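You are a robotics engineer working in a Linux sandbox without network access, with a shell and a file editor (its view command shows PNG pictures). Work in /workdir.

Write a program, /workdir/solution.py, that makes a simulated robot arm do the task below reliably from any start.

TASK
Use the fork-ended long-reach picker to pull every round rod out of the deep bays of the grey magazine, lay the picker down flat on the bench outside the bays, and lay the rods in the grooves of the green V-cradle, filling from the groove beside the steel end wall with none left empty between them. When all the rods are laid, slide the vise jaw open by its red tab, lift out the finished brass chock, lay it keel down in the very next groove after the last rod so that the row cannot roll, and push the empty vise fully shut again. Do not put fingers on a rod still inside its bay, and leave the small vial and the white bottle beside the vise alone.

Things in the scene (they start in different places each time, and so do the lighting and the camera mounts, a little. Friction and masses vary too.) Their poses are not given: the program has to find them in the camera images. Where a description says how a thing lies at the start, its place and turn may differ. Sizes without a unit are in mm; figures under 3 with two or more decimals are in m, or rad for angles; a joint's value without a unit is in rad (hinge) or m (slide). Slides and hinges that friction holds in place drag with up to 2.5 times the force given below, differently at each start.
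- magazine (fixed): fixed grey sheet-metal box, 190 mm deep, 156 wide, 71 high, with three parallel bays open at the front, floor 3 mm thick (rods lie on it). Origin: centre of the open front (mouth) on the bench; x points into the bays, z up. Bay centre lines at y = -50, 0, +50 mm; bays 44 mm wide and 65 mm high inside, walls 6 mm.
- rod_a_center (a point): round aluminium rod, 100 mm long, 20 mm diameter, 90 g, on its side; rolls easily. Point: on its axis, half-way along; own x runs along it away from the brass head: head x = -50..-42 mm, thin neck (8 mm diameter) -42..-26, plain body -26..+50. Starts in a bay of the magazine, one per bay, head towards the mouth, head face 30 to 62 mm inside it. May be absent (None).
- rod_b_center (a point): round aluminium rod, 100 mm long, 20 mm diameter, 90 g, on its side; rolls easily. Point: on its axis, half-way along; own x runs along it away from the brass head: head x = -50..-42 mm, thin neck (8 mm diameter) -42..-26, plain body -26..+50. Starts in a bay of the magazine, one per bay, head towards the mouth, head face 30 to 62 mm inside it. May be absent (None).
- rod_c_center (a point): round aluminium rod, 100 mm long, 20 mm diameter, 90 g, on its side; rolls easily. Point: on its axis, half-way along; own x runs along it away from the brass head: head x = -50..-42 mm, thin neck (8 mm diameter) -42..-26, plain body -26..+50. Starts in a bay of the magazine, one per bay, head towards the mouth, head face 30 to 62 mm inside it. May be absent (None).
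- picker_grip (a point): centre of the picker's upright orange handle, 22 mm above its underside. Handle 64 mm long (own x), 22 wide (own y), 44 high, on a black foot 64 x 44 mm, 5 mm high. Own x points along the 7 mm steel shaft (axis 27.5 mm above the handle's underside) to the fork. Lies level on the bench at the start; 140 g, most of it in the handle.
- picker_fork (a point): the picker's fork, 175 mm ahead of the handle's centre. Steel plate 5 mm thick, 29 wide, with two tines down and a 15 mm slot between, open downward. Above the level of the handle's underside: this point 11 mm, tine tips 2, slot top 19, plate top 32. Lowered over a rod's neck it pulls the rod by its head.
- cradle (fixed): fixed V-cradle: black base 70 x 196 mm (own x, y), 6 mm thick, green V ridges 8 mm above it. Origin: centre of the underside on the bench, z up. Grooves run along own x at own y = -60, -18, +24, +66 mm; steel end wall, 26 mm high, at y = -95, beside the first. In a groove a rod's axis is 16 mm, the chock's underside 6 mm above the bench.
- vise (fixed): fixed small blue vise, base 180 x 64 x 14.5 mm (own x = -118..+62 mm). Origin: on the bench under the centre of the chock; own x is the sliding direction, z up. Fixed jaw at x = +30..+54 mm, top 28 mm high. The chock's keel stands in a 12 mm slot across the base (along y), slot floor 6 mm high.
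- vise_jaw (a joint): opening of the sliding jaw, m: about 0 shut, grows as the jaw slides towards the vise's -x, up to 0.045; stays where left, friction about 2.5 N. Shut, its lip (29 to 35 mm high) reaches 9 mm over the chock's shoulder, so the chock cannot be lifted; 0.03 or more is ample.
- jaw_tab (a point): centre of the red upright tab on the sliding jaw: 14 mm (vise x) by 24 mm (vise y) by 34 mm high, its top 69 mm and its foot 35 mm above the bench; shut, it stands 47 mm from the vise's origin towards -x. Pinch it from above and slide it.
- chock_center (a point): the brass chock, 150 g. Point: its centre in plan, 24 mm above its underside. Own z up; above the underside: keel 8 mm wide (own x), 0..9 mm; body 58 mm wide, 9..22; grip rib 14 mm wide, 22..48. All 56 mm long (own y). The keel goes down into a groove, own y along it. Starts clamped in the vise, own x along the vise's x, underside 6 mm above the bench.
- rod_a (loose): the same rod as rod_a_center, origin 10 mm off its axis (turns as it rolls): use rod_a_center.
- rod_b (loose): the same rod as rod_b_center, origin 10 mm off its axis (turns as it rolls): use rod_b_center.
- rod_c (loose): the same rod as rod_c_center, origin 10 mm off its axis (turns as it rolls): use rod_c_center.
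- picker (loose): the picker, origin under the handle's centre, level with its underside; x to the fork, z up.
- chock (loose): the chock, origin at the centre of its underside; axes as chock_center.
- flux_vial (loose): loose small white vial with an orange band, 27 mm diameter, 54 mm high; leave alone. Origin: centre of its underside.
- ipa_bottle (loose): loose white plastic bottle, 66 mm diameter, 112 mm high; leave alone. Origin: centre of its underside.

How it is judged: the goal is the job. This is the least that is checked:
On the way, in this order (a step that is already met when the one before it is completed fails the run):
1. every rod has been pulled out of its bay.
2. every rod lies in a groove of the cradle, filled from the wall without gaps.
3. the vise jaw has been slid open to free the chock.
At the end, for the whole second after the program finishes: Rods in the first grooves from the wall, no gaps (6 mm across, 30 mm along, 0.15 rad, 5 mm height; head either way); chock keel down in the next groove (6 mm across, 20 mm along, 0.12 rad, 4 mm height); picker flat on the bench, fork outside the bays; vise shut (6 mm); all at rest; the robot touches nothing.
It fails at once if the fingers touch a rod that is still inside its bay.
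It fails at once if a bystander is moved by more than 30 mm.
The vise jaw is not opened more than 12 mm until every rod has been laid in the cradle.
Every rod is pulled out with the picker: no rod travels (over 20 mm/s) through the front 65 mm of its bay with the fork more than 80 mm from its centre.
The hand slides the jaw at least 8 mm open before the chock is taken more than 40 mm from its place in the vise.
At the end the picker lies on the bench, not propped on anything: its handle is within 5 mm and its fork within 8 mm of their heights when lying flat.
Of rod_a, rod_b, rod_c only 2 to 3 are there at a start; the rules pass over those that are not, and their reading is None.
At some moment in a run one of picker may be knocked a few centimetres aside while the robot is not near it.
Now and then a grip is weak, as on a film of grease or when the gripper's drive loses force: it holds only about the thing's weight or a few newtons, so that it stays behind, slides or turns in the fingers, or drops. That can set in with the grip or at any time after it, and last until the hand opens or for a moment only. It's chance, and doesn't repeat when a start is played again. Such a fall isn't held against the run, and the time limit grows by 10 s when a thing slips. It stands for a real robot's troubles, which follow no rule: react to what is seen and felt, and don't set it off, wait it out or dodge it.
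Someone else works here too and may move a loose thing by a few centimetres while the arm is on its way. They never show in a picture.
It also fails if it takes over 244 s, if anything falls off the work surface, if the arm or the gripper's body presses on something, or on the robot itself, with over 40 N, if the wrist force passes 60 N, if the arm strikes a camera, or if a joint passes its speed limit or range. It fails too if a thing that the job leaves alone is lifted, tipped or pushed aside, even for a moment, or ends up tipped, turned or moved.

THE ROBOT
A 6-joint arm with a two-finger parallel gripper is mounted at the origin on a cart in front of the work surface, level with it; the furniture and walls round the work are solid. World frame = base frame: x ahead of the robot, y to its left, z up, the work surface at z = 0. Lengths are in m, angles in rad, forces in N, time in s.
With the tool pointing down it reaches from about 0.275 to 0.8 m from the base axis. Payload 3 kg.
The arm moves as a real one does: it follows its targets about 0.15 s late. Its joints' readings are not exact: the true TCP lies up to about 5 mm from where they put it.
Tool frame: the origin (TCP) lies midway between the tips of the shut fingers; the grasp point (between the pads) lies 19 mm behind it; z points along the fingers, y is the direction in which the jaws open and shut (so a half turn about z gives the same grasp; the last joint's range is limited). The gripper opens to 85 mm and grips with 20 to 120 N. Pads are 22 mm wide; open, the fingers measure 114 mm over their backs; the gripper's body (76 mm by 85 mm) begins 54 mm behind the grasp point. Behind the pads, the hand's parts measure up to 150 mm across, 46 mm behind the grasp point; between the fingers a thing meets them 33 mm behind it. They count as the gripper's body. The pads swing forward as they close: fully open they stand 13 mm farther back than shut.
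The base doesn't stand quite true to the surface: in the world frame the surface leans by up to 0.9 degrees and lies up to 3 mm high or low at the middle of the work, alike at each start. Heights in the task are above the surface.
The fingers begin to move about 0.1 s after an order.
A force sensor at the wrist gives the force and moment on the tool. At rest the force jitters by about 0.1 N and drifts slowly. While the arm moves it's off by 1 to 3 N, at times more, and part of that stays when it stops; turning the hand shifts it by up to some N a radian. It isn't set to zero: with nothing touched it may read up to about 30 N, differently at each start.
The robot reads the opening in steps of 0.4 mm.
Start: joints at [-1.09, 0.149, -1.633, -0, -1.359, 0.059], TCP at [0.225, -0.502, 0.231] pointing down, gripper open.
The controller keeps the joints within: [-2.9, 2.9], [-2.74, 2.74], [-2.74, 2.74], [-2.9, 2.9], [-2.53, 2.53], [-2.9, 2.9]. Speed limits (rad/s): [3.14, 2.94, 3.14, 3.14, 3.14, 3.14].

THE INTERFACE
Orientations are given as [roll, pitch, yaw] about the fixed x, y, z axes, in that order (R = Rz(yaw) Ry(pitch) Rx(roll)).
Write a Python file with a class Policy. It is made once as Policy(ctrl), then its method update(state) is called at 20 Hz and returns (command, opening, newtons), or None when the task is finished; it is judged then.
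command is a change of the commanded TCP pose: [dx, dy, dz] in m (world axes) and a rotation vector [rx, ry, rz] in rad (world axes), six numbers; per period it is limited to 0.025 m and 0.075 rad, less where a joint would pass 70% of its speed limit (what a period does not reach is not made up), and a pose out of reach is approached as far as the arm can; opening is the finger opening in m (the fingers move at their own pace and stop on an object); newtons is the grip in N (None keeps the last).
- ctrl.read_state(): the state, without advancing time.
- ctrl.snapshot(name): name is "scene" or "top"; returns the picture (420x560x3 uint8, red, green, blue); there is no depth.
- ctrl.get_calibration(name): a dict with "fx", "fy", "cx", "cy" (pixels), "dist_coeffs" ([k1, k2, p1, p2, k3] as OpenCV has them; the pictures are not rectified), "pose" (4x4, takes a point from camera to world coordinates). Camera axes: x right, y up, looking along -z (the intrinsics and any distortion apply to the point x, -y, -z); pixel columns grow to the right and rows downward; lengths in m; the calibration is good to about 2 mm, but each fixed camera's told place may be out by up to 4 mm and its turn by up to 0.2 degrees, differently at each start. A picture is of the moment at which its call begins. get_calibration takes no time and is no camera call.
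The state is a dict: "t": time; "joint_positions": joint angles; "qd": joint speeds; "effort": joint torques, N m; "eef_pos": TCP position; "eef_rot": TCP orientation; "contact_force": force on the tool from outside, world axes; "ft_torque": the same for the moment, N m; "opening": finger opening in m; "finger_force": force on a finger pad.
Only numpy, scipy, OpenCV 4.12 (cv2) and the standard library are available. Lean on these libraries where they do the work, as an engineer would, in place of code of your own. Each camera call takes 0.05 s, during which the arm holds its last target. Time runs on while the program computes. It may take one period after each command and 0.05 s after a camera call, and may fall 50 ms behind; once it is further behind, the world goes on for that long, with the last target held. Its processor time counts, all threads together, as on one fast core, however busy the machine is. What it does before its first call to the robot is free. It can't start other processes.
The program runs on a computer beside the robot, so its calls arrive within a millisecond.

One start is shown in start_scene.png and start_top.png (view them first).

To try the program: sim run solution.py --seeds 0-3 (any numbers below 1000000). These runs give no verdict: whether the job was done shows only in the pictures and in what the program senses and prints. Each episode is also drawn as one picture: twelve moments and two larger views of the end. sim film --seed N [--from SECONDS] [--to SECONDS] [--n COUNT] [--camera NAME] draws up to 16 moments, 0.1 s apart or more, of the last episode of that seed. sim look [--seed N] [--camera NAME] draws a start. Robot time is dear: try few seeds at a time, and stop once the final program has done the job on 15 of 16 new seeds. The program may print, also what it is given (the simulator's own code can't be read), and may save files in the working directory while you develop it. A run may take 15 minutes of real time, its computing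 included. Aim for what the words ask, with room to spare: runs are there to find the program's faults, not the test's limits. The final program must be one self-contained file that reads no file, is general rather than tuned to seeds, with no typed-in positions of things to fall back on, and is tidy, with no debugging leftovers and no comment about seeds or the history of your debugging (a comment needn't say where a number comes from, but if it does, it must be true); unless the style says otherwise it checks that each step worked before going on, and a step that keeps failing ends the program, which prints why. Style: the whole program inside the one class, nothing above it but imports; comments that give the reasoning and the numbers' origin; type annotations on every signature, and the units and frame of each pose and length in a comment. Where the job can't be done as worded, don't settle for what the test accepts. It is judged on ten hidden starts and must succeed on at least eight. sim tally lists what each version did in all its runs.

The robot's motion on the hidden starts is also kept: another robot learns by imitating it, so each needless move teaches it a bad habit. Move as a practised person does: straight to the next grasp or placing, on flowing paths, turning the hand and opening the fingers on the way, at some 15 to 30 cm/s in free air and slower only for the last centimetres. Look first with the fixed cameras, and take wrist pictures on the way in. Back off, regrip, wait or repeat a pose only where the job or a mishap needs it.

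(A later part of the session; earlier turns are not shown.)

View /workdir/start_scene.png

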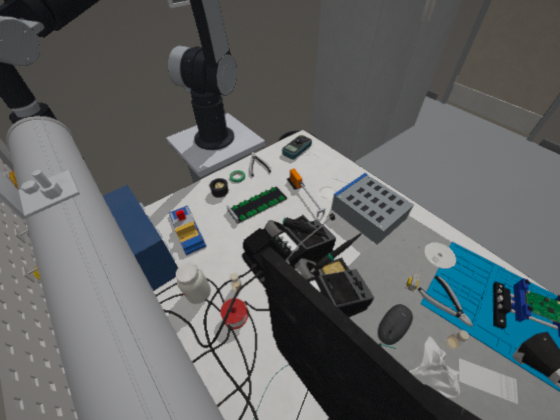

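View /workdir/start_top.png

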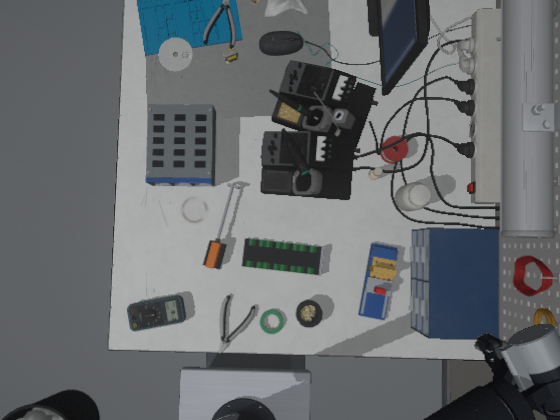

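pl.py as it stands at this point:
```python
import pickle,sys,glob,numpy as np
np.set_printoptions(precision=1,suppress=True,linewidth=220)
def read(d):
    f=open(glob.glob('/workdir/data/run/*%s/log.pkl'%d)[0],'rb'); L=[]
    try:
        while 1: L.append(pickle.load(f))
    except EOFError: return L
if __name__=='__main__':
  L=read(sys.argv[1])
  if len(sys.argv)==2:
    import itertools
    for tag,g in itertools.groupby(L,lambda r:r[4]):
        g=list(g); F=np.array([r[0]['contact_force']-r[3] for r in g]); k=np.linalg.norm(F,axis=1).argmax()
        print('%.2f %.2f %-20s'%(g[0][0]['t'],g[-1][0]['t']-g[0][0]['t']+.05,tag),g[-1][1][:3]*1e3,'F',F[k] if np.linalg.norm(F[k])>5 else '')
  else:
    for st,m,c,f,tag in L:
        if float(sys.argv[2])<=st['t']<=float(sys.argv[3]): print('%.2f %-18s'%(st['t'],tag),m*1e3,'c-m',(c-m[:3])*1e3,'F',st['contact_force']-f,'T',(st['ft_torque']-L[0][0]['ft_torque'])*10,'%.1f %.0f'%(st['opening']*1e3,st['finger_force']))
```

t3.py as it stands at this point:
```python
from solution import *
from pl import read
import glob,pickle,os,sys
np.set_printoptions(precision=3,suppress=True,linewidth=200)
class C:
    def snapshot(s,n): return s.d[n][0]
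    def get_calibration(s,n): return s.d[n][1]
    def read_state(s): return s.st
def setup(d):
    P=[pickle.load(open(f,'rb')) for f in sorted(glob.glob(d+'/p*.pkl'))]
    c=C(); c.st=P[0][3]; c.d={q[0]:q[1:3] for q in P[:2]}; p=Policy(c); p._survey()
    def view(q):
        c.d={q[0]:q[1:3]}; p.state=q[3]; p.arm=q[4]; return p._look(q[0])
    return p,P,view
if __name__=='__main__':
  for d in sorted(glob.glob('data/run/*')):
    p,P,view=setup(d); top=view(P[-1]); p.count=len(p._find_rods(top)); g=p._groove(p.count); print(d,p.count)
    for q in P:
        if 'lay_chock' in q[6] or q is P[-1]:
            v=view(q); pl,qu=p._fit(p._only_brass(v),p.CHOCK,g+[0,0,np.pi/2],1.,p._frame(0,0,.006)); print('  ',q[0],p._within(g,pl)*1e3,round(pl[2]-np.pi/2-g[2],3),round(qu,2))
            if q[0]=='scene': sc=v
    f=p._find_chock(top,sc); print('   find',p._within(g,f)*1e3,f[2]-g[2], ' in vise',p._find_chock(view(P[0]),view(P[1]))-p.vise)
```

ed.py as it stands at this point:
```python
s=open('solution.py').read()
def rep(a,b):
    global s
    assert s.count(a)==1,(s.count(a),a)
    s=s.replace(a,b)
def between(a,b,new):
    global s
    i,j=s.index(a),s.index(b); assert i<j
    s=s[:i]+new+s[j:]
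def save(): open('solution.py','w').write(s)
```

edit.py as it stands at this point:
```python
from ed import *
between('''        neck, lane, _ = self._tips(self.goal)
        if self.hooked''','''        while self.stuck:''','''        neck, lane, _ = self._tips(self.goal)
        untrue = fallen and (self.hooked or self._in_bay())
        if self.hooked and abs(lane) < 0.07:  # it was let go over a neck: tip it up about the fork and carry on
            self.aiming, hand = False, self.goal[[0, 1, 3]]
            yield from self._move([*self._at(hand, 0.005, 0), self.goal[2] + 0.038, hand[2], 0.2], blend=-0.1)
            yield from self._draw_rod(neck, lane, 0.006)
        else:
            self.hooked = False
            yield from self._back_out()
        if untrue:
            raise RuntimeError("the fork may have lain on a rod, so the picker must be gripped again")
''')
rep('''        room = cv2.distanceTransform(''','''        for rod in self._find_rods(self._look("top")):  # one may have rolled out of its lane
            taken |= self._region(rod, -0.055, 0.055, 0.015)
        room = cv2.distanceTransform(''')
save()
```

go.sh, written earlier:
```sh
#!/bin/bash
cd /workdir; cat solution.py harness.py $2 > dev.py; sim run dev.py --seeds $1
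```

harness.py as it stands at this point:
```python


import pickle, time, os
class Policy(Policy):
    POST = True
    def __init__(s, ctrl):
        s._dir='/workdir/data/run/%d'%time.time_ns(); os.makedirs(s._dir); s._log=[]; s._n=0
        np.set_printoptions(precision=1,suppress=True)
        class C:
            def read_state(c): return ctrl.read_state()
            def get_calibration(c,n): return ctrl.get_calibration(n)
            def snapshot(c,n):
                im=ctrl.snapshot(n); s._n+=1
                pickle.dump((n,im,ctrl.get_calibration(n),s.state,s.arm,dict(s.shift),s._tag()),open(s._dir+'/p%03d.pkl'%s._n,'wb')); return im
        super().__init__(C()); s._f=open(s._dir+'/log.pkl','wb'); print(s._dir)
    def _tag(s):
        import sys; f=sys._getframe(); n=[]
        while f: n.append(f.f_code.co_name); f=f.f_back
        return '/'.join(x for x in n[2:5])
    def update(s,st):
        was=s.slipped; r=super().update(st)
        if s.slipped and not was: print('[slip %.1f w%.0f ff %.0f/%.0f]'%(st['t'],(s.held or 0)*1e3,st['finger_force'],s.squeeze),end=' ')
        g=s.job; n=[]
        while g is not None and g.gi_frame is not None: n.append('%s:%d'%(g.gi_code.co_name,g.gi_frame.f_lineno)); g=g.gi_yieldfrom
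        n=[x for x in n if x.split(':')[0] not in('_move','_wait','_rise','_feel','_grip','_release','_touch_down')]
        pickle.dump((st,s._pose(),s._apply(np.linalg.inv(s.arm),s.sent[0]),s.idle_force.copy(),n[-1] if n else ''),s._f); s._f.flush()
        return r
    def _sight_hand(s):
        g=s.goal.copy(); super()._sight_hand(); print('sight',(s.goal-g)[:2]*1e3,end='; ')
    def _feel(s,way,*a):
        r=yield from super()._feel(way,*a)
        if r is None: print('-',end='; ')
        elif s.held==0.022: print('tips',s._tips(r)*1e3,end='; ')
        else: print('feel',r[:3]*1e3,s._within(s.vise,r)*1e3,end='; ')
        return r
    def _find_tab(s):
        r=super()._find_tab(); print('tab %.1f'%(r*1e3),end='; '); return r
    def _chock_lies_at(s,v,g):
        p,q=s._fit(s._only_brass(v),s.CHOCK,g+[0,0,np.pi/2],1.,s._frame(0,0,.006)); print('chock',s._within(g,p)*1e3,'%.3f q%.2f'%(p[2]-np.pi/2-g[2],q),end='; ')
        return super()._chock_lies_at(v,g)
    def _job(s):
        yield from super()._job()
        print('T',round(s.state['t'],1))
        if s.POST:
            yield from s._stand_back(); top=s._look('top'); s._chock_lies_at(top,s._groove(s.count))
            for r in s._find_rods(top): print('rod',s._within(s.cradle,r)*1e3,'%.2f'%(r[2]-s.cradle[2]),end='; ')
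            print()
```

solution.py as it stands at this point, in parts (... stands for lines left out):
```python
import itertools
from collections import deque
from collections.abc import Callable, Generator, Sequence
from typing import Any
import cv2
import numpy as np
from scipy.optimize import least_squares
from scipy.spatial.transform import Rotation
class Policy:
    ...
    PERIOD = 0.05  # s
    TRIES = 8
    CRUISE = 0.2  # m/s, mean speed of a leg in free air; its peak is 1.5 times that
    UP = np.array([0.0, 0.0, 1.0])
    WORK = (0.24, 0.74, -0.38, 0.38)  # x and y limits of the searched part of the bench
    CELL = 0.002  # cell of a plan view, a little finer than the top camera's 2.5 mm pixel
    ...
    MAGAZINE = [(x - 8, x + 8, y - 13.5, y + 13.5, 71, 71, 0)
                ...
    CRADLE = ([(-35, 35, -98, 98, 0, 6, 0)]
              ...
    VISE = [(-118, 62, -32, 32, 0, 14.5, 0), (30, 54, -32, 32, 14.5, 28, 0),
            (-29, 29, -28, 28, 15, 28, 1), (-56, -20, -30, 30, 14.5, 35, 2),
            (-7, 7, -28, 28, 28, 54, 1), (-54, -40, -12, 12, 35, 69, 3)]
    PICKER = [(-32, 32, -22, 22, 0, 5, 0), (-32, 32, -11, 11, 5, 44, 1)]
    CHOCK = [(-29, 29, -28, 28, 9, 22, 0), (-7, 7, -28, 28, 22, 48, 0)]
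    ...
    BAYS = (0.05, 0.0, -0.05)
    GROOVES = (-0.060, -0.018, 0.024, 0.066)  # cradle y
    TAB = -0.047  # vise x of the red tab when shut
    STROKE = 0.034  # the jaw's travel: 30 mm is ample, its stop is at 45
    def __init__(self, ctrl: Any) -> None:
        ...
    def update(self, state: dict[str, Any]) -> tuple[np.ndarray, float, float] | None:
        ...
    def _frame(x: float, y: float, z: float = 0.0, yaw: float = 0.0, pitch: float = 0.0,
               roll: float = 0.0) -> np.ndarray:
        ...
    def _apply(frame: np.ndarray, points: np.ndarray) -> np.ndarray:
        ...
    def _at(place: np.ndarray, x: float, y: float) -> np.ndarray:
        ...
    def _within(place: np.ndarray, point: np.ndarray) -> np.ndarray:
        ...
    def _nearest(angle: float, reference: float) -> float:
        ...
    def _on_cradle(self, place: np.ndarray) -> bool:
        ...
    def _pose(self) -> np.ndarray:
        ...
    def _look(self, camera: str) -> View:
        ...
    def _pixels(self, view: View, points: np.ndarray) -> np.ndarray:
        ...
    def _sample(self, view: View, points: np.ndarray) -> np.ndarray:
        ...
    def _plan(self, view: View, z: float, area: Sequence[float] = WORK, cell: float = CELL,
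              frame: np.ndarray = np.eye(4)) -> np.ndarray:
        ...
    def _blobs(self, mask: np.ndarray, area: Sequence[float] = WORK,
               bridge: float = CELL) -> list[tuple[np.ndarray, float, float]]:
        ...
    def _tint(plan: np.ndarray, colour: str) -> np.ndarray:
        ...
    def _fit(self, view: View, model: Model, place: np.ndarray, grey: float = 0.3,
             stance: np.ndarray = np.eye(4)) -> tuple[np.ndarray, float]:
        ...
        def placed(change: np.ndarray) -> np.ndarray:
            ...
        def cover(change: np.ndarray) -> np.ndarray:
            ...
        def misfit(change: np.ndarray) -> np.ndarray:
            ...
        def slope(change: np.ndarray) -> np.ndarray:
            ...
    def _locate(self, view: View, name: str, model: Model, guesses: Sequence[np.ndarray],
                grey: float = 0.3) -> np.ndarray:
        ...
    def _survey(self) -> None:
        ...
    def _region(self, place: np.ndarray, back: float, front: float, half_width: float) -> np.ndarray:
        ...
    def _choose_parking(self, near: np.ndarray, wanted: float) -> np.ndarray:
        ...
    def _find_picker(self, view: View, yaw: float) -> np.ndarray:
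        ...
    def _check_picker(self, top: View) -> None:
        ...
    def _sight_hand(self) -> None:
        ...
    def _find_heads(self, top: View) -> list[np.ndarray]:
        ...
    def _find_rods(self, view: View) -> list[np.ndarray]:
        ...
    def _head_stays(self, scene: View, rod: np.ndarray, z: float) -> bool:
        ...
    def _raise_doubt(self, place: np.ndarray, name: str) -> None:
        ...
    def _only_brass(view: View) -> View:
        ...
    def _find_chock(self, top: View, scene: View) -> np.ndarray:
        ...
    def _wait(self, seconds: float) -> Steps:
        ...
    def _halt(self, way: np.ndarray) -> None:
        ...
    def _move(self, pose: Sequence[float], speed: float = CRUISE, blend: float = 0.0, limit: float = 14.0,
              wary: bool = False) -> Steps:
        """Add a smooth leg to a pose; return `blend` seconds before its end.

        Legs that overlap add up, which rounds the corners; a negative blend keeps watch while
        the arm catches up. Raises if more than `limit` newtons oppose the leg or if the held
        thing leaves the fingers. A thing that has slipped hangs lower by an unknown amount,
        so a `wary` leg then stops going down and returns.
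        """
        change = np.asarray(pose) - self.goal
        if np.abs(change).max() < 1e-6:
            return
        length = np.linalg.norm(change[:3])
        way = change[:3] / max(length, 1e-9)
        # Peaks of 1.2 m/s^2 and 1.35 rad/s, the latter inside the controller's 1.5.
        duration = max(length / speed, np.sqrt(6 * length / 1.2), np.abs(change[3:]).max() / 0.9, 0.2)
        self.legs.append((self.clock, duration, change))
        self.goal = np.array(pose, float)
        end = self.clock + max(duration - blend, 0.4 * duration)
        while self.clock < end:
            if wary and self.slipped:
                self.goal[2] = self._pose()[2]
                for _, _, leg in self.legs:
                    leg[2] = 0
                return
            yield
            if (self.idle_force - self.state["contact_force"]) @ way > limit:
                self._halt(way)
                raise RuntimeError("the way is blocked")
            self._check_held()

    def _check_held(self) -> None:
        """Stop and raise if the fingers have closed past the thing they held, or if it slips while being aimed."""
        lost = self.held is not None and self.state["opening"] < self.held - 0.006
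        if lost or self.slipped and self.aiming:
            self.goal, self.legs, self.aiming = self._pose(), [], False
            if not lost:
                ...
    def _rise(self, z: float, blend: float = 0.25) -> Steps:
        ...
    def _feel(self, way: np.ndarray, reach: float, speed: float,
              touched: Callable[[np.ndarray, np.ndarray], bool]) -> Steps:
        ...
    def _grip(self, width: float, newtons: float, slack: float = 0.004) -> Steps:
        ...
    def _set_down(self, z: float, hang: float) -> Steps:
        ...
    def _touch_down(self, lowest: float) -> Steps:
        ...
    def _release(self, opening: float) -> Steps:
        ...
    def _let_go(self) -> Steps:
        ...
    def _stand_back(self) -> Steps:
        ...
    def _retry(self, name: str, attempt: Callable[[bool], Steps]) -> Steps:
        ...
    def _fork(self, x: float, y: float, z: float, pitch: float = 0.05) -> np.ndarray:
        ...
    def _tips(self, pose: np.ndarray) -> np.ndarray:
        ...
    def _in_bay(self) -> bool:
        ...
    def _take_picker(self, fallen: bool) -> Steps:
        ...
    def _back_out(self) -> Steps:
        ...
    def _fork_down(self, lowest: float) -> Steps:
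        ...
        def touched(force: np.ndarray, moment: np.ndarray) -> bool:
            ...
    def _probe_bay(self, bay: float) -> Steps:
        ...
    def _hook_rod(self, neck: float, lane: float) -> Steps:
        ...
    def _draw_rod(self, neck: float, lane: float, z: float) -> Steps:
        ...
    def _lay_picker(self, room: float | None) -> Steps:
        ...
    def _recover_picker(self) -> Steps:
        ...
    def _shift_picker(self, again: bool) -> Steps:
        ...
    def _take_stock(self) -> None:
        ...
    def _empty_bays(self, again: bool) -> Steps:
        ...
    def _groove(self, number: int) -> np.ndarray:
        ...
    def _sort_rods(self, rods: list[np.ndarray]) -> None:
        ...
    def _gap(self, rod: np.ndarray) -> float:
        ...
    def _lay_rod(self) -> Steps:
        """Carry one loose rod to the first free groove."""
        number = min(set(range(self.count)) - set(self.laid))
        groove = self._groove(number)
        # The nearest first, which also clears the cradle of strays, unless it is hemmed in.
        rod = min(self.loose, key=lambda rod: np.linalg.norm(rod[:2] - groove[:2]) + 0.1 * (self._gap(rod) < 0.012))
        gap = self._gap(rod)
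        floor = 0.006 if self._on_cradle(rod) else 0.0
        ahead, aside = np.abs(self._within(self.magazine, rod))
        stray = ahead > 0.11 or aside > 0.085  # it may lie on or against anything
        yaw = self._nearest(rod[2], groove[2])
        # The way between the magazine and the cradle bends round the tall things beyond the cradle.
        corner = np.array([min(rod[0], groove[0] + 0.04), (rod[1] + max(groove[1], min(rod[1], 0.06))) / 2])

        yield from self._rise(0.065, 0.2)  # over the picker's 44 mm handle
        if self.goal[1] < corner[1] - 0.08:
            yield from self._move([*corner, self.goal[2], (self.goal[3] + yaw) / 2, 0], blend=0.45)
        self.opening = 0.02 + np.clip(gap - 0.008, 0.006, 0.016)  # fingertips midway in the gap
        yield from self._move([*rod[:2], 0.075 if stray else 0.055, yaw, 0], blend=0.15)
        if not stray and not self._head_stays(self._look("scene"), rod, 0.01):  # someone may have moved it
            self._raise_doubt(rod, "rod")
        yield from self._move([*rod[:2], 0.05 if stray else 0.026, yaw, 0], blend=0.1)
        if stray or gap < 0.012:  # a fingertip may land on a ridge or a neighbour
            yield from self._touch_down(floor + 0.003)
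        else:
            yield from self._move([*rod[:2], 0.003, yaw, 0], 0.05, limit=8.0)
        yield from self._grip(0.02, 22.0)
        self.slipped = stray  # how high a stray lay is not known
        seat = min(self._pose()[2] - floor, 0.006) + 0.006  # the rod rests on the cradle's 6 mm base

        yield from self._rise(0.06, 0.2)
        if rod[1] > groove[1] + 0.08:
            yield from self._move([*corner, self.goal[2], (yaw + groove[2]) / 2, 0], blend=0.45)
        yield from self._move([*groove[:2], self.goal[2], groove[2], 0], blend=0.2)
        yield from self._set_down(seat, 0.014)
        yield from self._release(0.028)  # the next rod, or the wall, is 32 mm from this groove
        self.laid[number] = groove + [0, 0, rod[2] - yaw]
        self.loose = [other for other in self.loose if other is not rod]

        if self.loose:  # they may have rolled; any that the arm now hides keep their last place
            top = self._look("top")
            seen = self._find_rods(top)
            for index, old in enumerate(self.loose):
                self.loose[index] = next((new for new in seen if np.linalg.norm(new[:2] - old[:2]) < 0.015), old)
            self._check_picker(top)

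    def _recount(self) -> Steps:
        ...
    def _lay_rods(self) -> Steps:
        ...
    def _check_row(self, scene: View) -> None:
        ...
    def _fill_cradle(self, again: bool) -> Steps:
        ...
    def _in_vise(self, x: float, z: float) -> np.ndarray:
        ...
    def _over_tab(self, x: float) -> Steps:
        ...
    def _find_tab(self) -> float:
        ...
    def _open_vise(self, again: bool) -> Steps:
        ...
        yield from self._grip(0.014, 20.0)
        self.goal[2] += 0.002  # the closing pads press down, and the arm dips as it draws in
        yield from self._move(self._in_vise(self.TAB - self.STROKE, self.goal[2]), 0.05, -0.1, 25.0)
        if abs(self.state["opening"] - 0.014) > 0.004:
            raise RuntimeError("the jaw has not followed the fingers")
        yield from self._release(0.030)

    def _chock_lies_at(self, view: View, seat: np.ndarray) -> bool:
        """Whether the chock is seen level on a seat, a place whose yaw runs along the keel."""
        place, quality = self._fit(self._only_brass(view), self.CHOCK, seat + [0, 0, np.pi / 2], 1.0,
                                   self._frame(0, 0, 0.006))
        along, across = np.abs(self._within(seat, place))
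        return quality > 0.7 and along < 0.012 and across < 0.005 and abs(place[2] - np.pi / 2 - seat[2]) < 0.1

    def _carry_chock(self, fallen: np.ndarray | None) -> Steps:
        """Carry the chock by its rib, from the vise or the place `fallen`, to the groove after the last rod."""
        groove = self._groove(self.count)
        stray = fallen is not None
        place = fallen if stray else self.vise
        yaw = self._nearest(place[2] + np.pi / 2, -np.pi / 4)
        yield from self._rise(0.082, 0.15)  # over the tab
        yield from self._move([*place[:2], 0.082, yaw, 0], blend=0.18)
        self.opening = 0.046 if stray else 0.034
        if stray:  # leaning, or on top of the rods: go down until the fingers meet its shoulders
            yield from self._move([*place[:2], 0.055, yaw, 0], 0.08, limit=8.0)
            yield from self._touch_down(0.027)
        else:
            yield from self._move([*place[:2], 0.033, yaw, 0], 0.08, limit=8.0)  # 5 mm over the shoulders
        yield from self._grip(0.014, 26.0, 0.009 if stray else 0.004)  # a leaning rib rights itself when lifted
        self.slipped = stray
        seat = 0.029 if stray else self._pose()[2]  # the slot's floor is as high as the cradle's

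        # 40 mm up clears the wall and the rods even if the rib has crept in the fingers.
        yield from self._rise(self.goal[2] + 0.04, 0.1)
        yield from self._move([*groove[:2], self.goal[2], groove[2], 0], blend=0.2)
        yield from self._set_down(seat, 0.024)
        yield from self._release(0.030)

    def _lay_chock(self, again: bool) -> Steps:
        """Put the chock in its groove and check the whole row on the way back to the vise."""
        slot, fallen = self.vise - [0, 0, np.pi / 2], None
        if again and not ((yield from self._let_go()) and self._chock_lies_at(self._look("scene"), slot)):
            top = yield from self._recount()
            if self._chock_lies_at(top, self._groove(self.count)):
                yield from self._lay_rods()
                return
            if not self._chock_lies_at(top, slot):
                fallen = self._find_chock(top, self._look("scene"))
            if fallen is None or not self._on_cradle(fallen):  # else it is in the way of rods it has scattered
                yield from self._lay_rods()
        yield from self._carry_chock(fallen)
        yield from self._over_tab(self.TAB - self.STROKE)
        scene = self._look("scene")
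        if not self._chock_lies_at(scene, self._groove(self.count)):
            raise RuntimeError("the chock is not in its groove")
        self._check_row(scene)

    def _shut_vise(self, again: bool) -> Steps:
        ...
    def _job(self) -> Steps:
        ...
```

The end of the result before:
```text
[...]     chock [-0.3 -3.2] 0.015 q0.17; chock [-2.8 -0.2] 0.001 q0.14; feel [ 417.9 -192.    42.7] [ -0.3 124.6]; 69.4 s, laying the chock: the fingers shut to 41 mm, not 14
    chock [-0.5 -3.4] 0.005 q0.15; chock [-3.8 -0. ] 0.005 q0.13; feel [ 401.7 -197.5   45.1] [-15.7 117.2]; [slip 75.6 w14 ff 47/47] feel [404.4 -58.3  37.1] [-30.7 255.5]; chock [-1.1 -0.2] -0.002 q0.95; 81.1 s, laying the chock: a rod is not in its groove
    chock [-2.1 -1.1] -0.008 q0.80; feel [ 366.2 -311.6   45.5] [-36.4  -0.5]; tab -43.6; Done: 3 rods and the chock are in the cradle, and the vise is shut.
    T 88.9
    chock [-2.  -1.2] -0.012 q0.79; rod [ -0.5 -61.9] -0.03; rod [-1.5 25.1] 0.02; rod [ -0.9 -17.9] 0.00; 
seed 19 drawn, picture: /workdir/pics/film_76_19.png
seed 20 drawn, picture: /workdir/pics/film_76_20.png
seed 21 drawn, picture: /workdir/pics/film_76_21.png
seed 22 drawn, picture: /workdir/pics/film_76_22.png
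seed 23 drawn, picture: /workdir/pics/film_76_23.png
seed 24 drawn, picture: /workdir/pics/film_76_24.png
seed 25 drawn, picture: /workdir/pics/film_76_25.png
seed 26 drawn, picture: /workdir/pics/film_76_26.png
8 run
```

```bash
cd /workdir && python3 pl.py 4962789873 56.7 57.5 | cut -c1-170; python3 pl.py 0551688861 56.3 60 | cut -c1-170 | awk 'NR<14 || /F \[.*[1-9][0-9]\.[0-9].*\] T/'; cat > t13.py <<'E'
from t3 import *
ims=[]
for d,k in (('3360455699',0),('2821036613',0),('0179946308',0)):
    p,P,view=setup(glob.glob('data/run/*'+d)[0]); I=[i for i,q in enumerate(P) if 'recount' in q[6]]; i=I[k]
    top,sc=view(P[i]),view(P[i+1]); f=p._find_chock(top,sc); print(f,p._within(p.cradle,f),f[2]-p.cradle[2])
    row=[]
    for v,q in ((top,P[i]),(sc,P[i+1])):
        c=p._pixels(v,np.array([[f[0],f[1],.02]]))[0]; im=cv2.resize(cv2.getRectSubPix(q[1],(70,70),tuple(map(float,c))),None,fx=7,fy=7,interpolation=cv2.INTER_CUBIC)[...,::-1].copy()
        a=(p._pixels(v,np.array([[*p._at(f,0,-.028),.045],[*p._at(f,0,.028),.045]]))-c+34.5)*7+3
        cv2.line(im,*map(tuple,np.int32(a).tolist()),(255,0,255),1); row.append(im)
    ims.append(np.vstack(row))
cv2.imwrite('a.png',np.hstack(ims))
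E
python3 t13.py
```

View /workdir/a.png

```text
56.74 _carry_chock:1056  [ 431.9 -120.4   75.7 -164.7    0. ] c-m [-1.9 22.6 -2.7] F [-0.6  0.4 -0.7] T [-2.5 -0.7  1. ] 13.5 29
56.79 _carry_chock:1056  [ 431.6 -115.    75.7 -119.3    0.1] c-m [-1.8 20.5 -2.7] F [-0.1  0.   0. ] T [-2.6 -0.9  0.9] 13.5 29
56.84 _set_down:611      [ 431.4 -110.2   75.7  -77.9    0.2] c-m [-1.7 18.3 -2.7] F [0.  0.2 0.4] T [-2.6 -0.9  1. ] 13.5 29
56.89 _set_down:611      [ 431.1 -105.8   75.7  -40.9    0.2] c-m [-1.6 15.9 -4.1] F [0.  0.2 0.2] T [-2.8 -1.1  1.1] 13.5 29
56.94 _set_down:611      [ 431.  -102.    75.7   -8.8    0.2] c-m [-1.5 13.3 -7.6] F [ 0.1 -0.2  0.2] T [-2.8 -1.1  1.1] 13.5 29
56.99 _set_down:611      [430.8 -98.8  75.6  18.2   0.2] c-m [ -1.4  10.6 -12.5] F [-0.3 -0.2  0. ] T [-2.8 -1.   1.1] 13.5 29
57.04 _set_down:611      [430.9 -96.2  75.   39.8  -0.3] c-m [ -1.4   8.1 -17.3] F [ 0.3 -0.2  0. ] T [-2.8 -1.1  1.3] 13.5 29
57.09 _set_down:613      [431.4 -94.2  73.7  55.9  -2.9] c-m [ -1.9   6.1 -21.2] F [0.8 0.3 0.7] T [-2.9 -1.1  1.3] 19.1 0
57.14 _set_down:613      [432.3 -92.7  71.6  66.4  -7.9] c-m [ -2.9   4.5 -23.3] F [1.  0.  1.2] T [-3.  -1.2  1.2] 25.5 0
57.19 _set_down:613      [432.8 -91.6  67.7  72.5 -10.8] c-m [ -3.4   3.4 -21.7] F [0.5 0.1 2. ] T [-3.  -1.4  1.3] 25.9 0
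57.24 _set_down:613      [432.4 -90.8  62.3  76.  -10.3] c-m [ -3.    2.6 -16.9] F [ 0.7 -0.3  1. ] T [-3.2 -1.3  1.2] 25.9 0
57.29 _set_down:613      [431.5 -90.2  56.5  77.9  -7.7] c-m [ -2.1   2.  -11.7] F [-0.  -0.3  0.1] T [-3.2 -1.3  1.4] 25.9 0
57.34 _set_down:613      [431.2 -89.9  52.4  79.2  -5.7] c-m [-1.7  1.8 -8.1] F [-2.5 -1.7 54.1] T [4.3 7.  2. ] 19.9 27
56.33 _set_down:611      [430.1 -84.1  75.5 -82.9   0.4] c-m [-6.3 22.6 -3.9] F [0.1 0.  0.2] T [ 0.2 -0.2  0.5] 13.5 29
56.38 _set_down:611      [428.5 -77.4  75.5 -43.4   0.3] c-m [-5.4 18.7 -7.4] F [0.  0.7 0.4] T [ 0.4 -0.2  0.4] 13.5 29
56.43 _set_down:611      [427.2 -71.6  75.5  -9.2   0.2] c-m [ -4.4  14.5 -12.3] F [0.1 1.7 0. ] T [ 0.3 -0.2  0.4] 13.5 29
56.48 _set_down:611      [426.2 -66.8  74.8  19.2  -0.3] c-m [ -3.6  10.1 -17.1] F [0.  0.5 0. ] T [ 0.3 -0.2  0.4] 13.5 29
56.53 _set_down:613      [425.7 -63.1  73.   41.6  -1.5] c-m [ -3.    6.3 -20.6] F [-0.3 -0.1  1.1] T [ 0.2 -0.2  0.4] 19.1 0
56.58 _set_down:613      [425.9 -60.4  70.6  57.1  -5.6] c-m [ -3.2   3.6 -22.2] F [0.2 0.  0.6] T [ 0.2 -0.1  0.5] 25.5 0
56.63 _set_down:613      [426.3 -58.7  67.2  66.3  -9.7] c-m [ -3.6   2.  -21. ] F [0.6 0.  1.3] T [ 0.2 -0.3  0.4] 25.9 0
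56.68 _set_down:613      [426.1 -57.9  62.3  71.1 -10.7] c-m [ -3.4   1.2 -16.9] F [ 0.9 -0.2  1.1] T [ 0.1 -0.3  0.3] 25.9 0
56.73 _set_down:613      [425.4 -57.6  56.9  73.2  -8.9] c-m [ -2.7   0.8 -12. ] F [0.2 0.  0.2] T [-0.  -0.3  0.4] 25.9 0
56.78 _set_down:613      [424.3 -57.4  52.2  74.1  -5.7] c-m [-1.6  0.7 -7.8] F [ 0.   0.1 -0.4] T [-0.  -0.3  0.4] 19.9 0
56.83 _carry_chock:1058  [423.5 -57.4  49.1  74.6  -2.9] c-m [-0.8  0.7  2. ] F [-4.6 -0.6 41.1] T [-1.6  5.5  0.3] 13.1 27
56.88 _carry_chock:1058  [423.6 -57.5  48.6  74.8  -2.4] c-m [-0.9  0.7  2.5] F [-3.7 -2.9 59.2] T [-4.9  8.1  0.1] 13.1 31
56.93 _carry_chock:1058  [423.7 -57.5  48.6  74.9  -2.5] c-m [-1.   0.7  2.5] F [-4.9 -2.4 60.5] T [-5.1 10.3  0.2] 13.1 31
[ 0.456 -0.122  1.676] [ 0.016 -0.078] 1.6913477299281872
[ 0.391 -0.144  1.361] [-0.015 -0.036] 1.33432476603927
[ 0.418 -0.192  0.493] [ 0.022 -0.067] 0.5569034875917743
```

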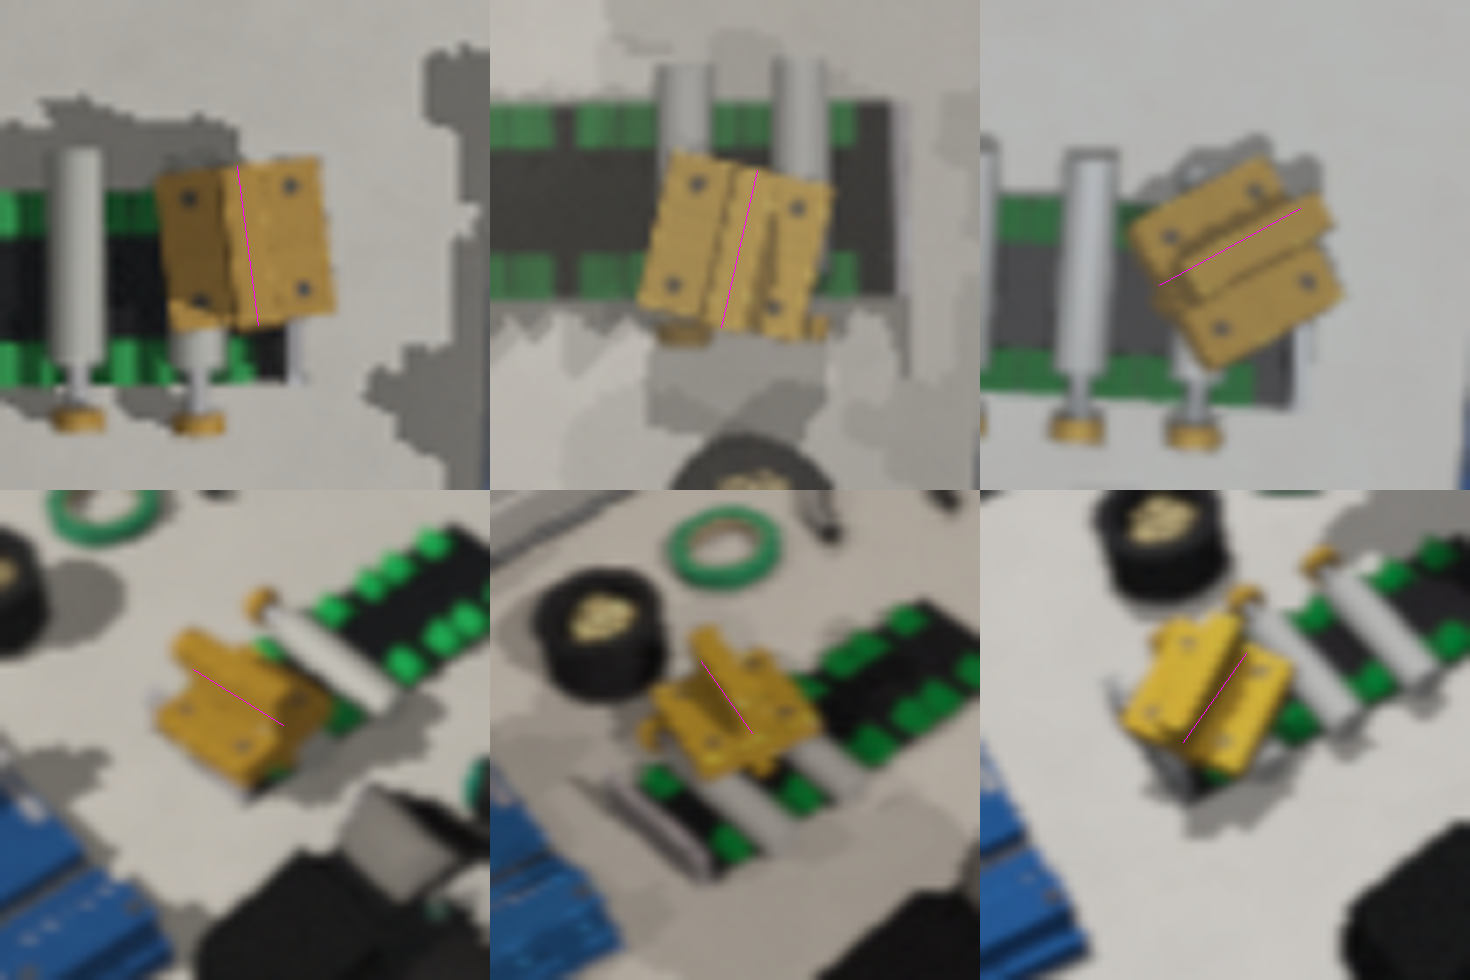

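```bash
cd /workdir && cat > edit.py <<'E'
from ed import *
rep('''            if wary and self.slipped:
                self.goal[2] = self._pose()[2]
                for _, _, leg in self.legs:
                    leg[2] = 0
                return
            yield
            if (self.idle_force - self.state["contact_force"]) @ way > limit:
                self._halt(way)
                raise RuntimeError("the way is blocked")
            self._check_held()
''','''            yield
            if (self.idle_force - self.state["contact_force"]) @ way > limit:
                self._halt(way)
                raise RuntimeError("the way is blocked")
            self._check_held()
            if wary and self.slipped:
                self.goal[2] = self._pose()[2]
                for _, _, leg in self.legs:
                    leg[2] = 0
                return
''')
rep('''            yield from self._move([*place[:2], 0.055, yaw, 0], 0.08, limit=8.0)
            yield from self._touch_down(0.027)
''','''            yield from self._move([*place[:2], 0.06, yaw, 0], 0.08, limit=8.0)
            if (yield from self._touch_down(0.027)):
                yield from self._rise(self.goal[2] + 0.004, 0.0)  # the pads swing down as they close
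''')
rep('''        self.opening = 0.046 if stray else 0.034''','''        self.opening = 0.040 if stray else 0.034''')
rep('''        seat = 0.029 if stray else''','''        seat = 0.031 if stray else''')
rep('''            yield from self._touch_down(floor + 0.003)
''','''            if (yield from self._touch_down(floor + 0.003)):
                yield from self._rise(self.goal[2] + 0.002, 0.0)  # the pads swing down as they close
''')
rep('''    def _chock_lies_at(self, view: View, seat: np.ndarray) -> bool:
        """Whether the chock is seen level on a seat, a place whose yaw runs along the keel."""''','''    def _chock_lies_at(self, view: View, seat: np.ndarray, least: float = 0.7) -> bool:
        """Whether the chock is seen level on a seat, a place whose yaw runs along the keel.

        The fit explains 0.8 or more of a chock in full view, under 0.4 where there is none.
        """''')
rep("return quality > 0.7 and along","return quality > least and along")
rep('''        if again and not ((yield from self._let_go()) and self._chock_lies_at(self._look("scene"), slot)):''','''        # If it has stayed behind in the vise, the fingers hide part of it.
        if again and not ((yield from self._let_go()) and self._chock_lies_at(self._look("scene"), slot, 0.55)):''')
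save()
E
python3 edit.py; sed -i 's/def _chock_lies_at(s,v,g):/def _chock_lies_at(s,v,g,*a):/; s/super()._chock_lies_at(v,g)/super()._chock_lies_at(v,g,*a)/' harness.py
sed -i "s/^        s._todo=.*/        s._todo=[('_lay_rod',r.uniform(.6,2.1),int(r.choice([1,5]))),('_carry_chock',r.uniform(.8,2.3),5)]/" inject.py; ./go.sh 20-25 inject.py
```

```text
seed 20: ran (71.88 s, 0.38 s of it while the program computed)
  peaks (forces smoothed over 0.04 s; joint_speed as a share of its limit): {'wrist_N': 22.71, 'joint_speed': 0.33}; upsets: ['picker was moved 26 mm at 2.4 s']
  printed:
    /workdir/data/run/1799225901339906737
    inject [('_lay_rod', 1.8809608266304907, 5), ('_carry_chock', 1.5058699811001373, 5)]
    sight [-2.8 -3.7]; sight [0.5 0.2]; 6.3 s, emptying the bays: it has shifted in the fingers
    [slip 6.3 w22 ff 41/61] tips [-29.2  48.5   1.7]; sight [0. 0.]; tips [85.9 49.8  8.5]; -; -; tips [95.8 -0.1  2.1]; tips [ 85.2 -50.2   8.8]; -; [DROP 33.8] ('_lay_rod', 1.8809608266304907, 5) [ 441.4 -103.9   28.   -15.4   -2.6]
    [slip 33.9 w20 ff 0/23] feel [ 440.6 -103.7   15.7] [-26.6 139.5]; [DROP 47.0] ('_carry_chock', 1.5058699811001373, 5) [ 449.5 -115.1   75.9 -700.9   -0.4]
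    [slip 47.2 w14 ff 0/28] 47.5 s, laying the chock: it slipped out of the fingers
    chock [ 0.5 -0.5] 0.001 q0.06; chock [0. 0.] 0.000 q0.01; feel [446.  -84.4  38. ] [-22.8 159.2]; [slip 54.5 w14 ff 31/31] feel [442.2 -19.8  29.8] [-31.5 223.3]; chock [3.2 1.3] 0.021 q0.96; 60.5 s, laying the chock: a rod is not in its groove
    chock [ 2.1 -1.2] 0.014 q0.81; feel [ 418.5 -242.2   45.4] [-37.8  -0.3]; tab -46.4; Done: 2 rods and the chock are in the cradle, and the vise is shut.
    T 68.2
    chock [ 2.5 -1.1] 0.012 q0.81; rod [ -0.6 -18.8] 0.01; rod [ -2.6 -62.6] -0.01; 
seed 21: ran (64.58 s, 0.43 s of it while the program computed)
  peaks (forces smoothed over 0.04 s; joint_speed as a share of its limit): {'wrist_N': 22.58, 'joint_speed': 0.33}; upsets: ['picker knocked at 31.5 s']
  printed:
    /workdir/data/run/1799225902101158302
    inject [('_lay_rod', 1.5641065994202825, 1), ('_carry_chock', 0.9200011981147607, 5)]
    sight [1.7 5.1]; sight [0.6 0.7]; -; tips [95.6 49.9  2.1]; tips [82.7 -0.1  8.6]; -; tips [ 82.6 -50.2   8.5]; -; [DROP 27.3] ('_lay_rod', 1.5641065994202825, 1) [497.8 -76.6  64.2  39.5  -1.6]
    [slip 27.5 w20 ff 0/24] 27.8 s, laying the rods: it slipped out of the fingers
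    [DROP 42.8] ('_carry_chock', 0.9200011981147607, 5) [  472.9  -257.     75.2 -1219.9    -0.5]
    [slip 42.9 w14 ff 0/28] 43.3 s, laying the chock: it slipped out of the fingers
    chock [0.6 3.5] -0.017 q0.11; chock [0. 0.] 0.000 q0.02; -; [slip 52.2 w14 ff 23/23] feel [483.2 -36.6  36. ] [ 45.3 254.2]; chock [-1.9  0.7] 0.030 q0.96; feel [ 432.5 -299.5   45.5] [-37.4  -0.4]; tab -46.9; Done: 2 rods and the chock are in the cradle, and the vise is shut.
    T 61.1
    chock [-2. -1.] 0.004 q0.84; rod [ -0.8 -16.8] 0.02; rod [ -6.5 -60.6] -0.00; 
seed 22: ran (83.52 s, 0.27 s of it while the program computed)
  peaks (forces smoothed over 0.04 s; joint_speed as a share of its limit): {'wrist_N': 14.87, 'joint_speed': 0.27}
  printed:
    /workdir/data/run/1799225900575644793
    inject [('_lay_rod', 1.8531239582664192, 1), ('_carry_chock', 2.1637466770490743, 5)]
    sight [-1.5 -2.8]; sight [0.3 1.2]; tips [83.1 50.   8.8]; -; -; tips [96.1  0.   1.5]; tips [ 83.8 -50.2   8.6]; -; [DROP 27.4] ('_lay_rod', 1.8531239582664192, 1) [ 441.6 -131.8   64.2   84.9   -4.7]
    [slip 27.6 w20 ff 0/24] 27.8 s, laying the rods: it slipped out of the fingers
    feel [ 430.8 -181.1   24.2] [-23.3 110.1]; 35.6 s, laying the rods: the fingers shut to 16 mm, not 20
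    feel [ 430.8 -181.1   24.2] [-23.3 110.1]; 43.3 s, laying the rods: the fingers shut to 16 mm, not 20
    feel [ 431.  -180.7   23.6] [-23.1 110.5]; 51.1 s, laying the rods: the fingers shut to 14 mm, not 20
    feel [ 431.1 -181.3   24.6] [-22.9 109.9]; 58.7 s, laying the rods: the fingers shut to 15 mm, not 20
    feel [ 431.4 -181.1   24.6] [-22.6 110.1]; 66.4 s, laying the rods: the fingers shut to 15 mm, not 20
    feel [ 431.9 -181.4   24.6] [-22.1 109.9]; 74.1 s, laying the rods: the fingers shut to 15 mm, not 20
    feel [ 431.9 -181.4   24.6] [-22.1 109.9]; 81.9 s, laying the rods: the fingers shut to 15 mm, not 20
    Stopped: laying the rods failed 8 times
seed 23: ran (89.24 s, 0.29 s of it while the program computed)
  peaks (forces smoothed over 0.04 s; joint_speed as a share of its limit): {'wrist_N': 22.59, 'joint_speed': 0.47}; upsets: ['picker was moved 27 mm at 2.3 s', 'picker knocked at 31.7 s']
  printed:
    /workdir/data/run/1799225900783302520
    inject [('_lay_rod', 1.4596152634225303, 1), ('_carry_chock', 2.0973874330270554, 5)]
    sight [ 0.7 -1.9]; sight [0.7 1.2]; tips [83.7 49.9  8.6]; -; tips [83.9 -0.2  8.7]; -; -; tips [ 95.7 -50.1   2.1]; [DROP 27.8] ('_lay_rod', 1.4596152634225303, 1) [455.6  36.7  64.   82.9  -2. ]
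    [slip 27.9 w20 ff 0/22] 28.0 s, laying the rods: it slipped out of the fingers
    -; 36.3 s, laying the rods: the fingers shut to 30 mm, not 20
    -; 44.8 s, laying the rods: the fingers shut to 30 mm, not 20
    -; 53.4 s, laying the rods: the fingers shut to 30 mm, not 20
    -; 61.9 s, laying the rods: the fingers shut to 30 mm, not 20
    -; 70.5 s, laying the rods: the fingers shut to 30 mm, not 20
    -; 79.0 s, laying the rods: the fingers shut to 30 mm, not 20
    -; 87.6 s, laying the rods: the fingers shut to 30 mm, not 20
    Stopped: laying the rods failed 8 times
seed 24: ran (83.72 s, 0.52 s of it while the program computed)
  peaks (forces smoothed over 0.04 s; joint_speed as a share of its limit): {'wrist_N': 19.88, 'joint_speed': 0.44}; upsets: ['picker was moved 35 mm at 2.5 s', 'picker knocked at 38.8 s']
  printed:
    /workdir/data/run/1799226121907756930
    inject [('_lay_rod', 1.5050561616974014, 1), ('_carry_chock', 0.9157227615216379, 5)]
    sight [-4.9  5.2]; sight [0.3 0.5]; tips [85.2 49.9  8.8]; -; [slip 9.6 w22 ff 37/61] 11.6 s, emptying the bays: it has shifted in the fingers
    tips [-66.8  99.5   1.8]; sight [-0.2  0.3]; tips [85.1 -0.1  8.7]; -; tips [ 85.1 -50.2   8.7]; -; [DROP 37.9] ('_lay_rod', 1.5050561616974014, 1) [464.7 -56.3  62.5 -92.2   1.6]
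    [slip 38.1 w20 ff 0/24] 38.3 s, laying the rods: it slipped out of the fingers
    47.7 s, laying the rods: the rod is not seen where it was
    [DROP 62.8] ('_carry_chock', 0.9157227615216379, 5) [  467.7  -249.2    74.8 -1283.5     1.8]
    [slip 62.9 w14 ff 0/28] 63.3 s, laying the chock: it slipped out of the fingers
    chock [ 0.9 -0. ] -0.014 q0.11; chock [0.7 0.1] 0.013 q0.02; -; [slip 71.8 w14 ff 23/23] feel [472.   42.3  36.1] [ 33.9 339.3]; chock [1.7 0.3] -0.016 q0.94; feel [ 428.3 -303.2   44.5] [-38.9  -1.2]; tab -47.0; Done: 3 rods and the chock are in the cradle, and the vise is shut.
    T 80.2
    chock [ 0.4 -0.9] 0.001 q0.94; rod [ -0.6 -60.1] -0.01; rod [-0.7 24.6] 0.02; rod [ -0.1 -18.6] 0.00; 
seed 25: ran (79.41 s, 0.61 s of it while the program computed)
  peaks (forces smoothed over 0.04 s; joint_speed as a share of its limit): {'wrist_N': 20.95, 'joint_speed': 0.4}
  printed:
    /workdir/data/run/1799226139650626083
    inject [('_lay_rod', 0.7936890300405105, 5), ('_carry_chock', 1.6065888317263912, 5)]
    sight [-3.6 -1.8]; sight [0.  0.5]; tips [85.2 49.9  8.8]; -; tips [85.1 -0.2  8.7]; -; -; tips [ 95.7 -50.1   2.1]; [DROP 27.8] ('_lay_rod', 0.7936890300405105, 5) [537.9 128.   63.5  27.7  -2. ]
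    [slip 27.9 w20 ff 0/24] 28.3 s, laying the rods: it slipped out of the fingers
    -; [slip 37.3 w20 ff 24/24] feel [ 407.  -168.9    9.7] [ 17.2 104.6]; [DROP 54.6] ('_carry_chock', 1.6065888317263912, 5) [ 398.4 -155.3   76.  -603.3   -4.6]
    [slip 54.8 w14 ff 0/28] 55.1 s, laying the chock: it slipped out of the fingers
    chock [ 0.1 -1.4] -0.003 q0.04; chock [-12.3  -3.2] -0.107 q0.30; feel [ 379.5 -142.1   47.6] [-12.8 128.6]; [slip 62.1 w14 ff 32/32] feel [404.8 -84.7  43.6] [  6.7 188.2]; chock [-6.2  1.6] 0.019 q0.95; 68.1 s, laying the chock: a rod is not in its groove
    chock [-8.   0.6] -0.003 q0.94; feel [ 342.  -267.9   45.3] [-37.9  -0.2]; tab -45.9; Done: 2 rods and the chock are in the cradle, and the vise is shut.
    T 75.7
    chock [-8.   0.6] -0.005 q0.94; rod [ -0.5 -17.8] -0.01; rod [ -0.5 -61.5] -0.04; 
seed 20 drawn, picture: /workdir/pics/film_82_20.png
seed 21 drawn, picture: /workdir/pics/film_82_21.png
seed 22 drawn, picture: /workdir/pics/film_82_22.png
seed 23 drawn, picture: /workdir/pics/film_82_23.png
seed 24 drawn, picture: /workdir/pics/film_82_24.png
seed 25 drawn, picture: /workdir/pics/film_82_25.png
6 run
```

```bash
cd /workdir && cat > t14.py <<'E'
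from t3 import *
ims=[]
for a in sys.argv[1:]:
    d,k=a.split(':'); p,P,view=setup(glob.glob('data/run/*'+d)[0]); I=[i for i,q in enumerate(P) if 'recount' in q[6]]; q=P[I[int(k)]]
    v=view(q); R=p._find_rods(v); print([ (p._within(p.cradle,r)*1e3).round().tolist()+[round(r[2]-p.cradle[2],2)] for r in R])
    c=p._pixels(v,np.array([[*p.cradle[:2],.02]]))[0]; im=cv2.resize(cv2.getRectSubPix(q[1],(130,100),tuple(map(float,c))),None,fx=5,fy=5,interpolation=cv2.INTER_CUBIC)[...,::-1].copy()
    for f in R:
        a=(p._pixels(v,np.array([[*p._at(f,-.05,0),.012],[*p._at(f,.05,0),.012]]))-c+[64.5,49.5])*5+2
        cv2.line(im,*map(tuple,np.int32(a).tolist()),(255,0,255),1)
    ims.append(im)
while len(ims)%2: ims.append(ims[0]*0)
cv2.imwrite('a.png',np.vstack([np.hstack(ims[i:i+2]) for i in range(0,len(ims),2)]))
E
python3 t14.py 0575644793:0 0575644793:3 0783302520:0 0783302520:3; python3 pl.py 0783302520 | awk '$1>27 && $1<38'|cut -c1-120; python3 pl.py 0575644793 | awk '$1>27 && $1<38'|cut -c1-120
```

View /workdir/a.png

```text
[[-6.0, -68.0, np.float64(-0.37)], [149.0, 332.0, np.float64(-0.02)]]
[[-6.0, -69.0, np.float64(-0.37)], [149.0, 332.0, np.float64(-0.02)]]
[[20.0, 24.0, np.float64(0.02)], [171.0, 341.0, np.float64(-0.13)]]
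[[20.0, 24.0, np.float64(0.02)], [171.0, 341.0, np.float64(-0.13)]]
28.04 0.20 _let_go:639          [442.8 -60.2  64.6] F 
28.24 0.15 _let_go:640          [444.9 -42.4  64.8] F 
28.39 0.25 _stand_back:645      [445.4 -37.4  64.9] F 
28.64 0.90 _stand_back:646      [323.1  -6.9 131.8] F 
29.54 0.40 _stand_back:647      [292.8  -0.3 133.4] F 
29.94 0.50 _recount:962         [290.5  -0.6 131.2] F 
30.44 0.80 _lay_rod:930         [382.9 -31.6  92.6] F 
31.24 0.30 _lay_rod:933         [432.5 -49.2  70.5] F 
31.54 4.40 _lay_rod:935         [442.6 -55.4   9.7] F 
35.94 0.35 _lay_rod:939         [442.7 -55.9   9.6] F [ -0.1 -15.    4.1]
36.29 0.20 _let_go:639          [442.6 -55.8   9.5] F [ 0.  -5.2  4.3]
36.49 0.15 _let_go:640          [442.6 -55.8   9.5] F 
36.64 0.50 _stand_back:645      [436.3 -55.5  33.7] F 
37.14 0.95 _stand_back:646      [310.6 -10.9 127.4] F 
27.32 0.25 _set_down:611        [ 439.2 -149.5   63.8] F 
27.57 0.25 _set_down:613        [ 436.6 -169.    56.4] F 
27.82 0.30 _let_go:638          [ 436.6 -170.8   60.9] F 
28.12 0.20 _let_go:639          [ 435.7 -170.7   66.3] F 
28.32 0.15 _let_go:640          [ 436.1 -170.9   66.9] F 
28.47 0.25 _stand_back:645      [ 435.5 -170.7   67.3] F 
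28.72 1.15 _stand_back:646      [310.2 -19.9 134.4] F 
29.87 0.40 _stand_back:647      [292.1  -1.1 132.9] F 
30.27 0.50 _recount:962         [290.4  -0.5 131.2] F 
30.77 1.05 _lay_rod:930         [ 393.3 -131.7   86. ] F 
31.82 0.30 _lay_rod:933         [ 424.6 -171.6   70. ] F 
32.12 2.90 _lay_rod:935         [ 430.7 -181.    24.5] F 
35.02 0.20 _lay_rod:936         [ 430.8 -181.2   23.8] F [-0.6  0.3  8.6]
35.22 0.40 _lay_rod:939         [ 429.2 -180.6   24.2] F [-0.4  0.   8.2]
35.62 0.20 _let_go:639          [ 429.6 -180.8   26.9] F 
35.82 0.15 _let_go:640          [ 429.7 -180.8   27.7] F 
35.97 0.40 _stand_back:645      [ 427.5 -180.2   40.2] F 
36.37 1.15 _stand_back:646      [310.4 -27.2 132.7] F 
37.52 0.40 _stand_back:647      [291.8  -2.  132.4] F 
37.92 0.50 _recount:962         [290.3  -0.3 130.9] F
```

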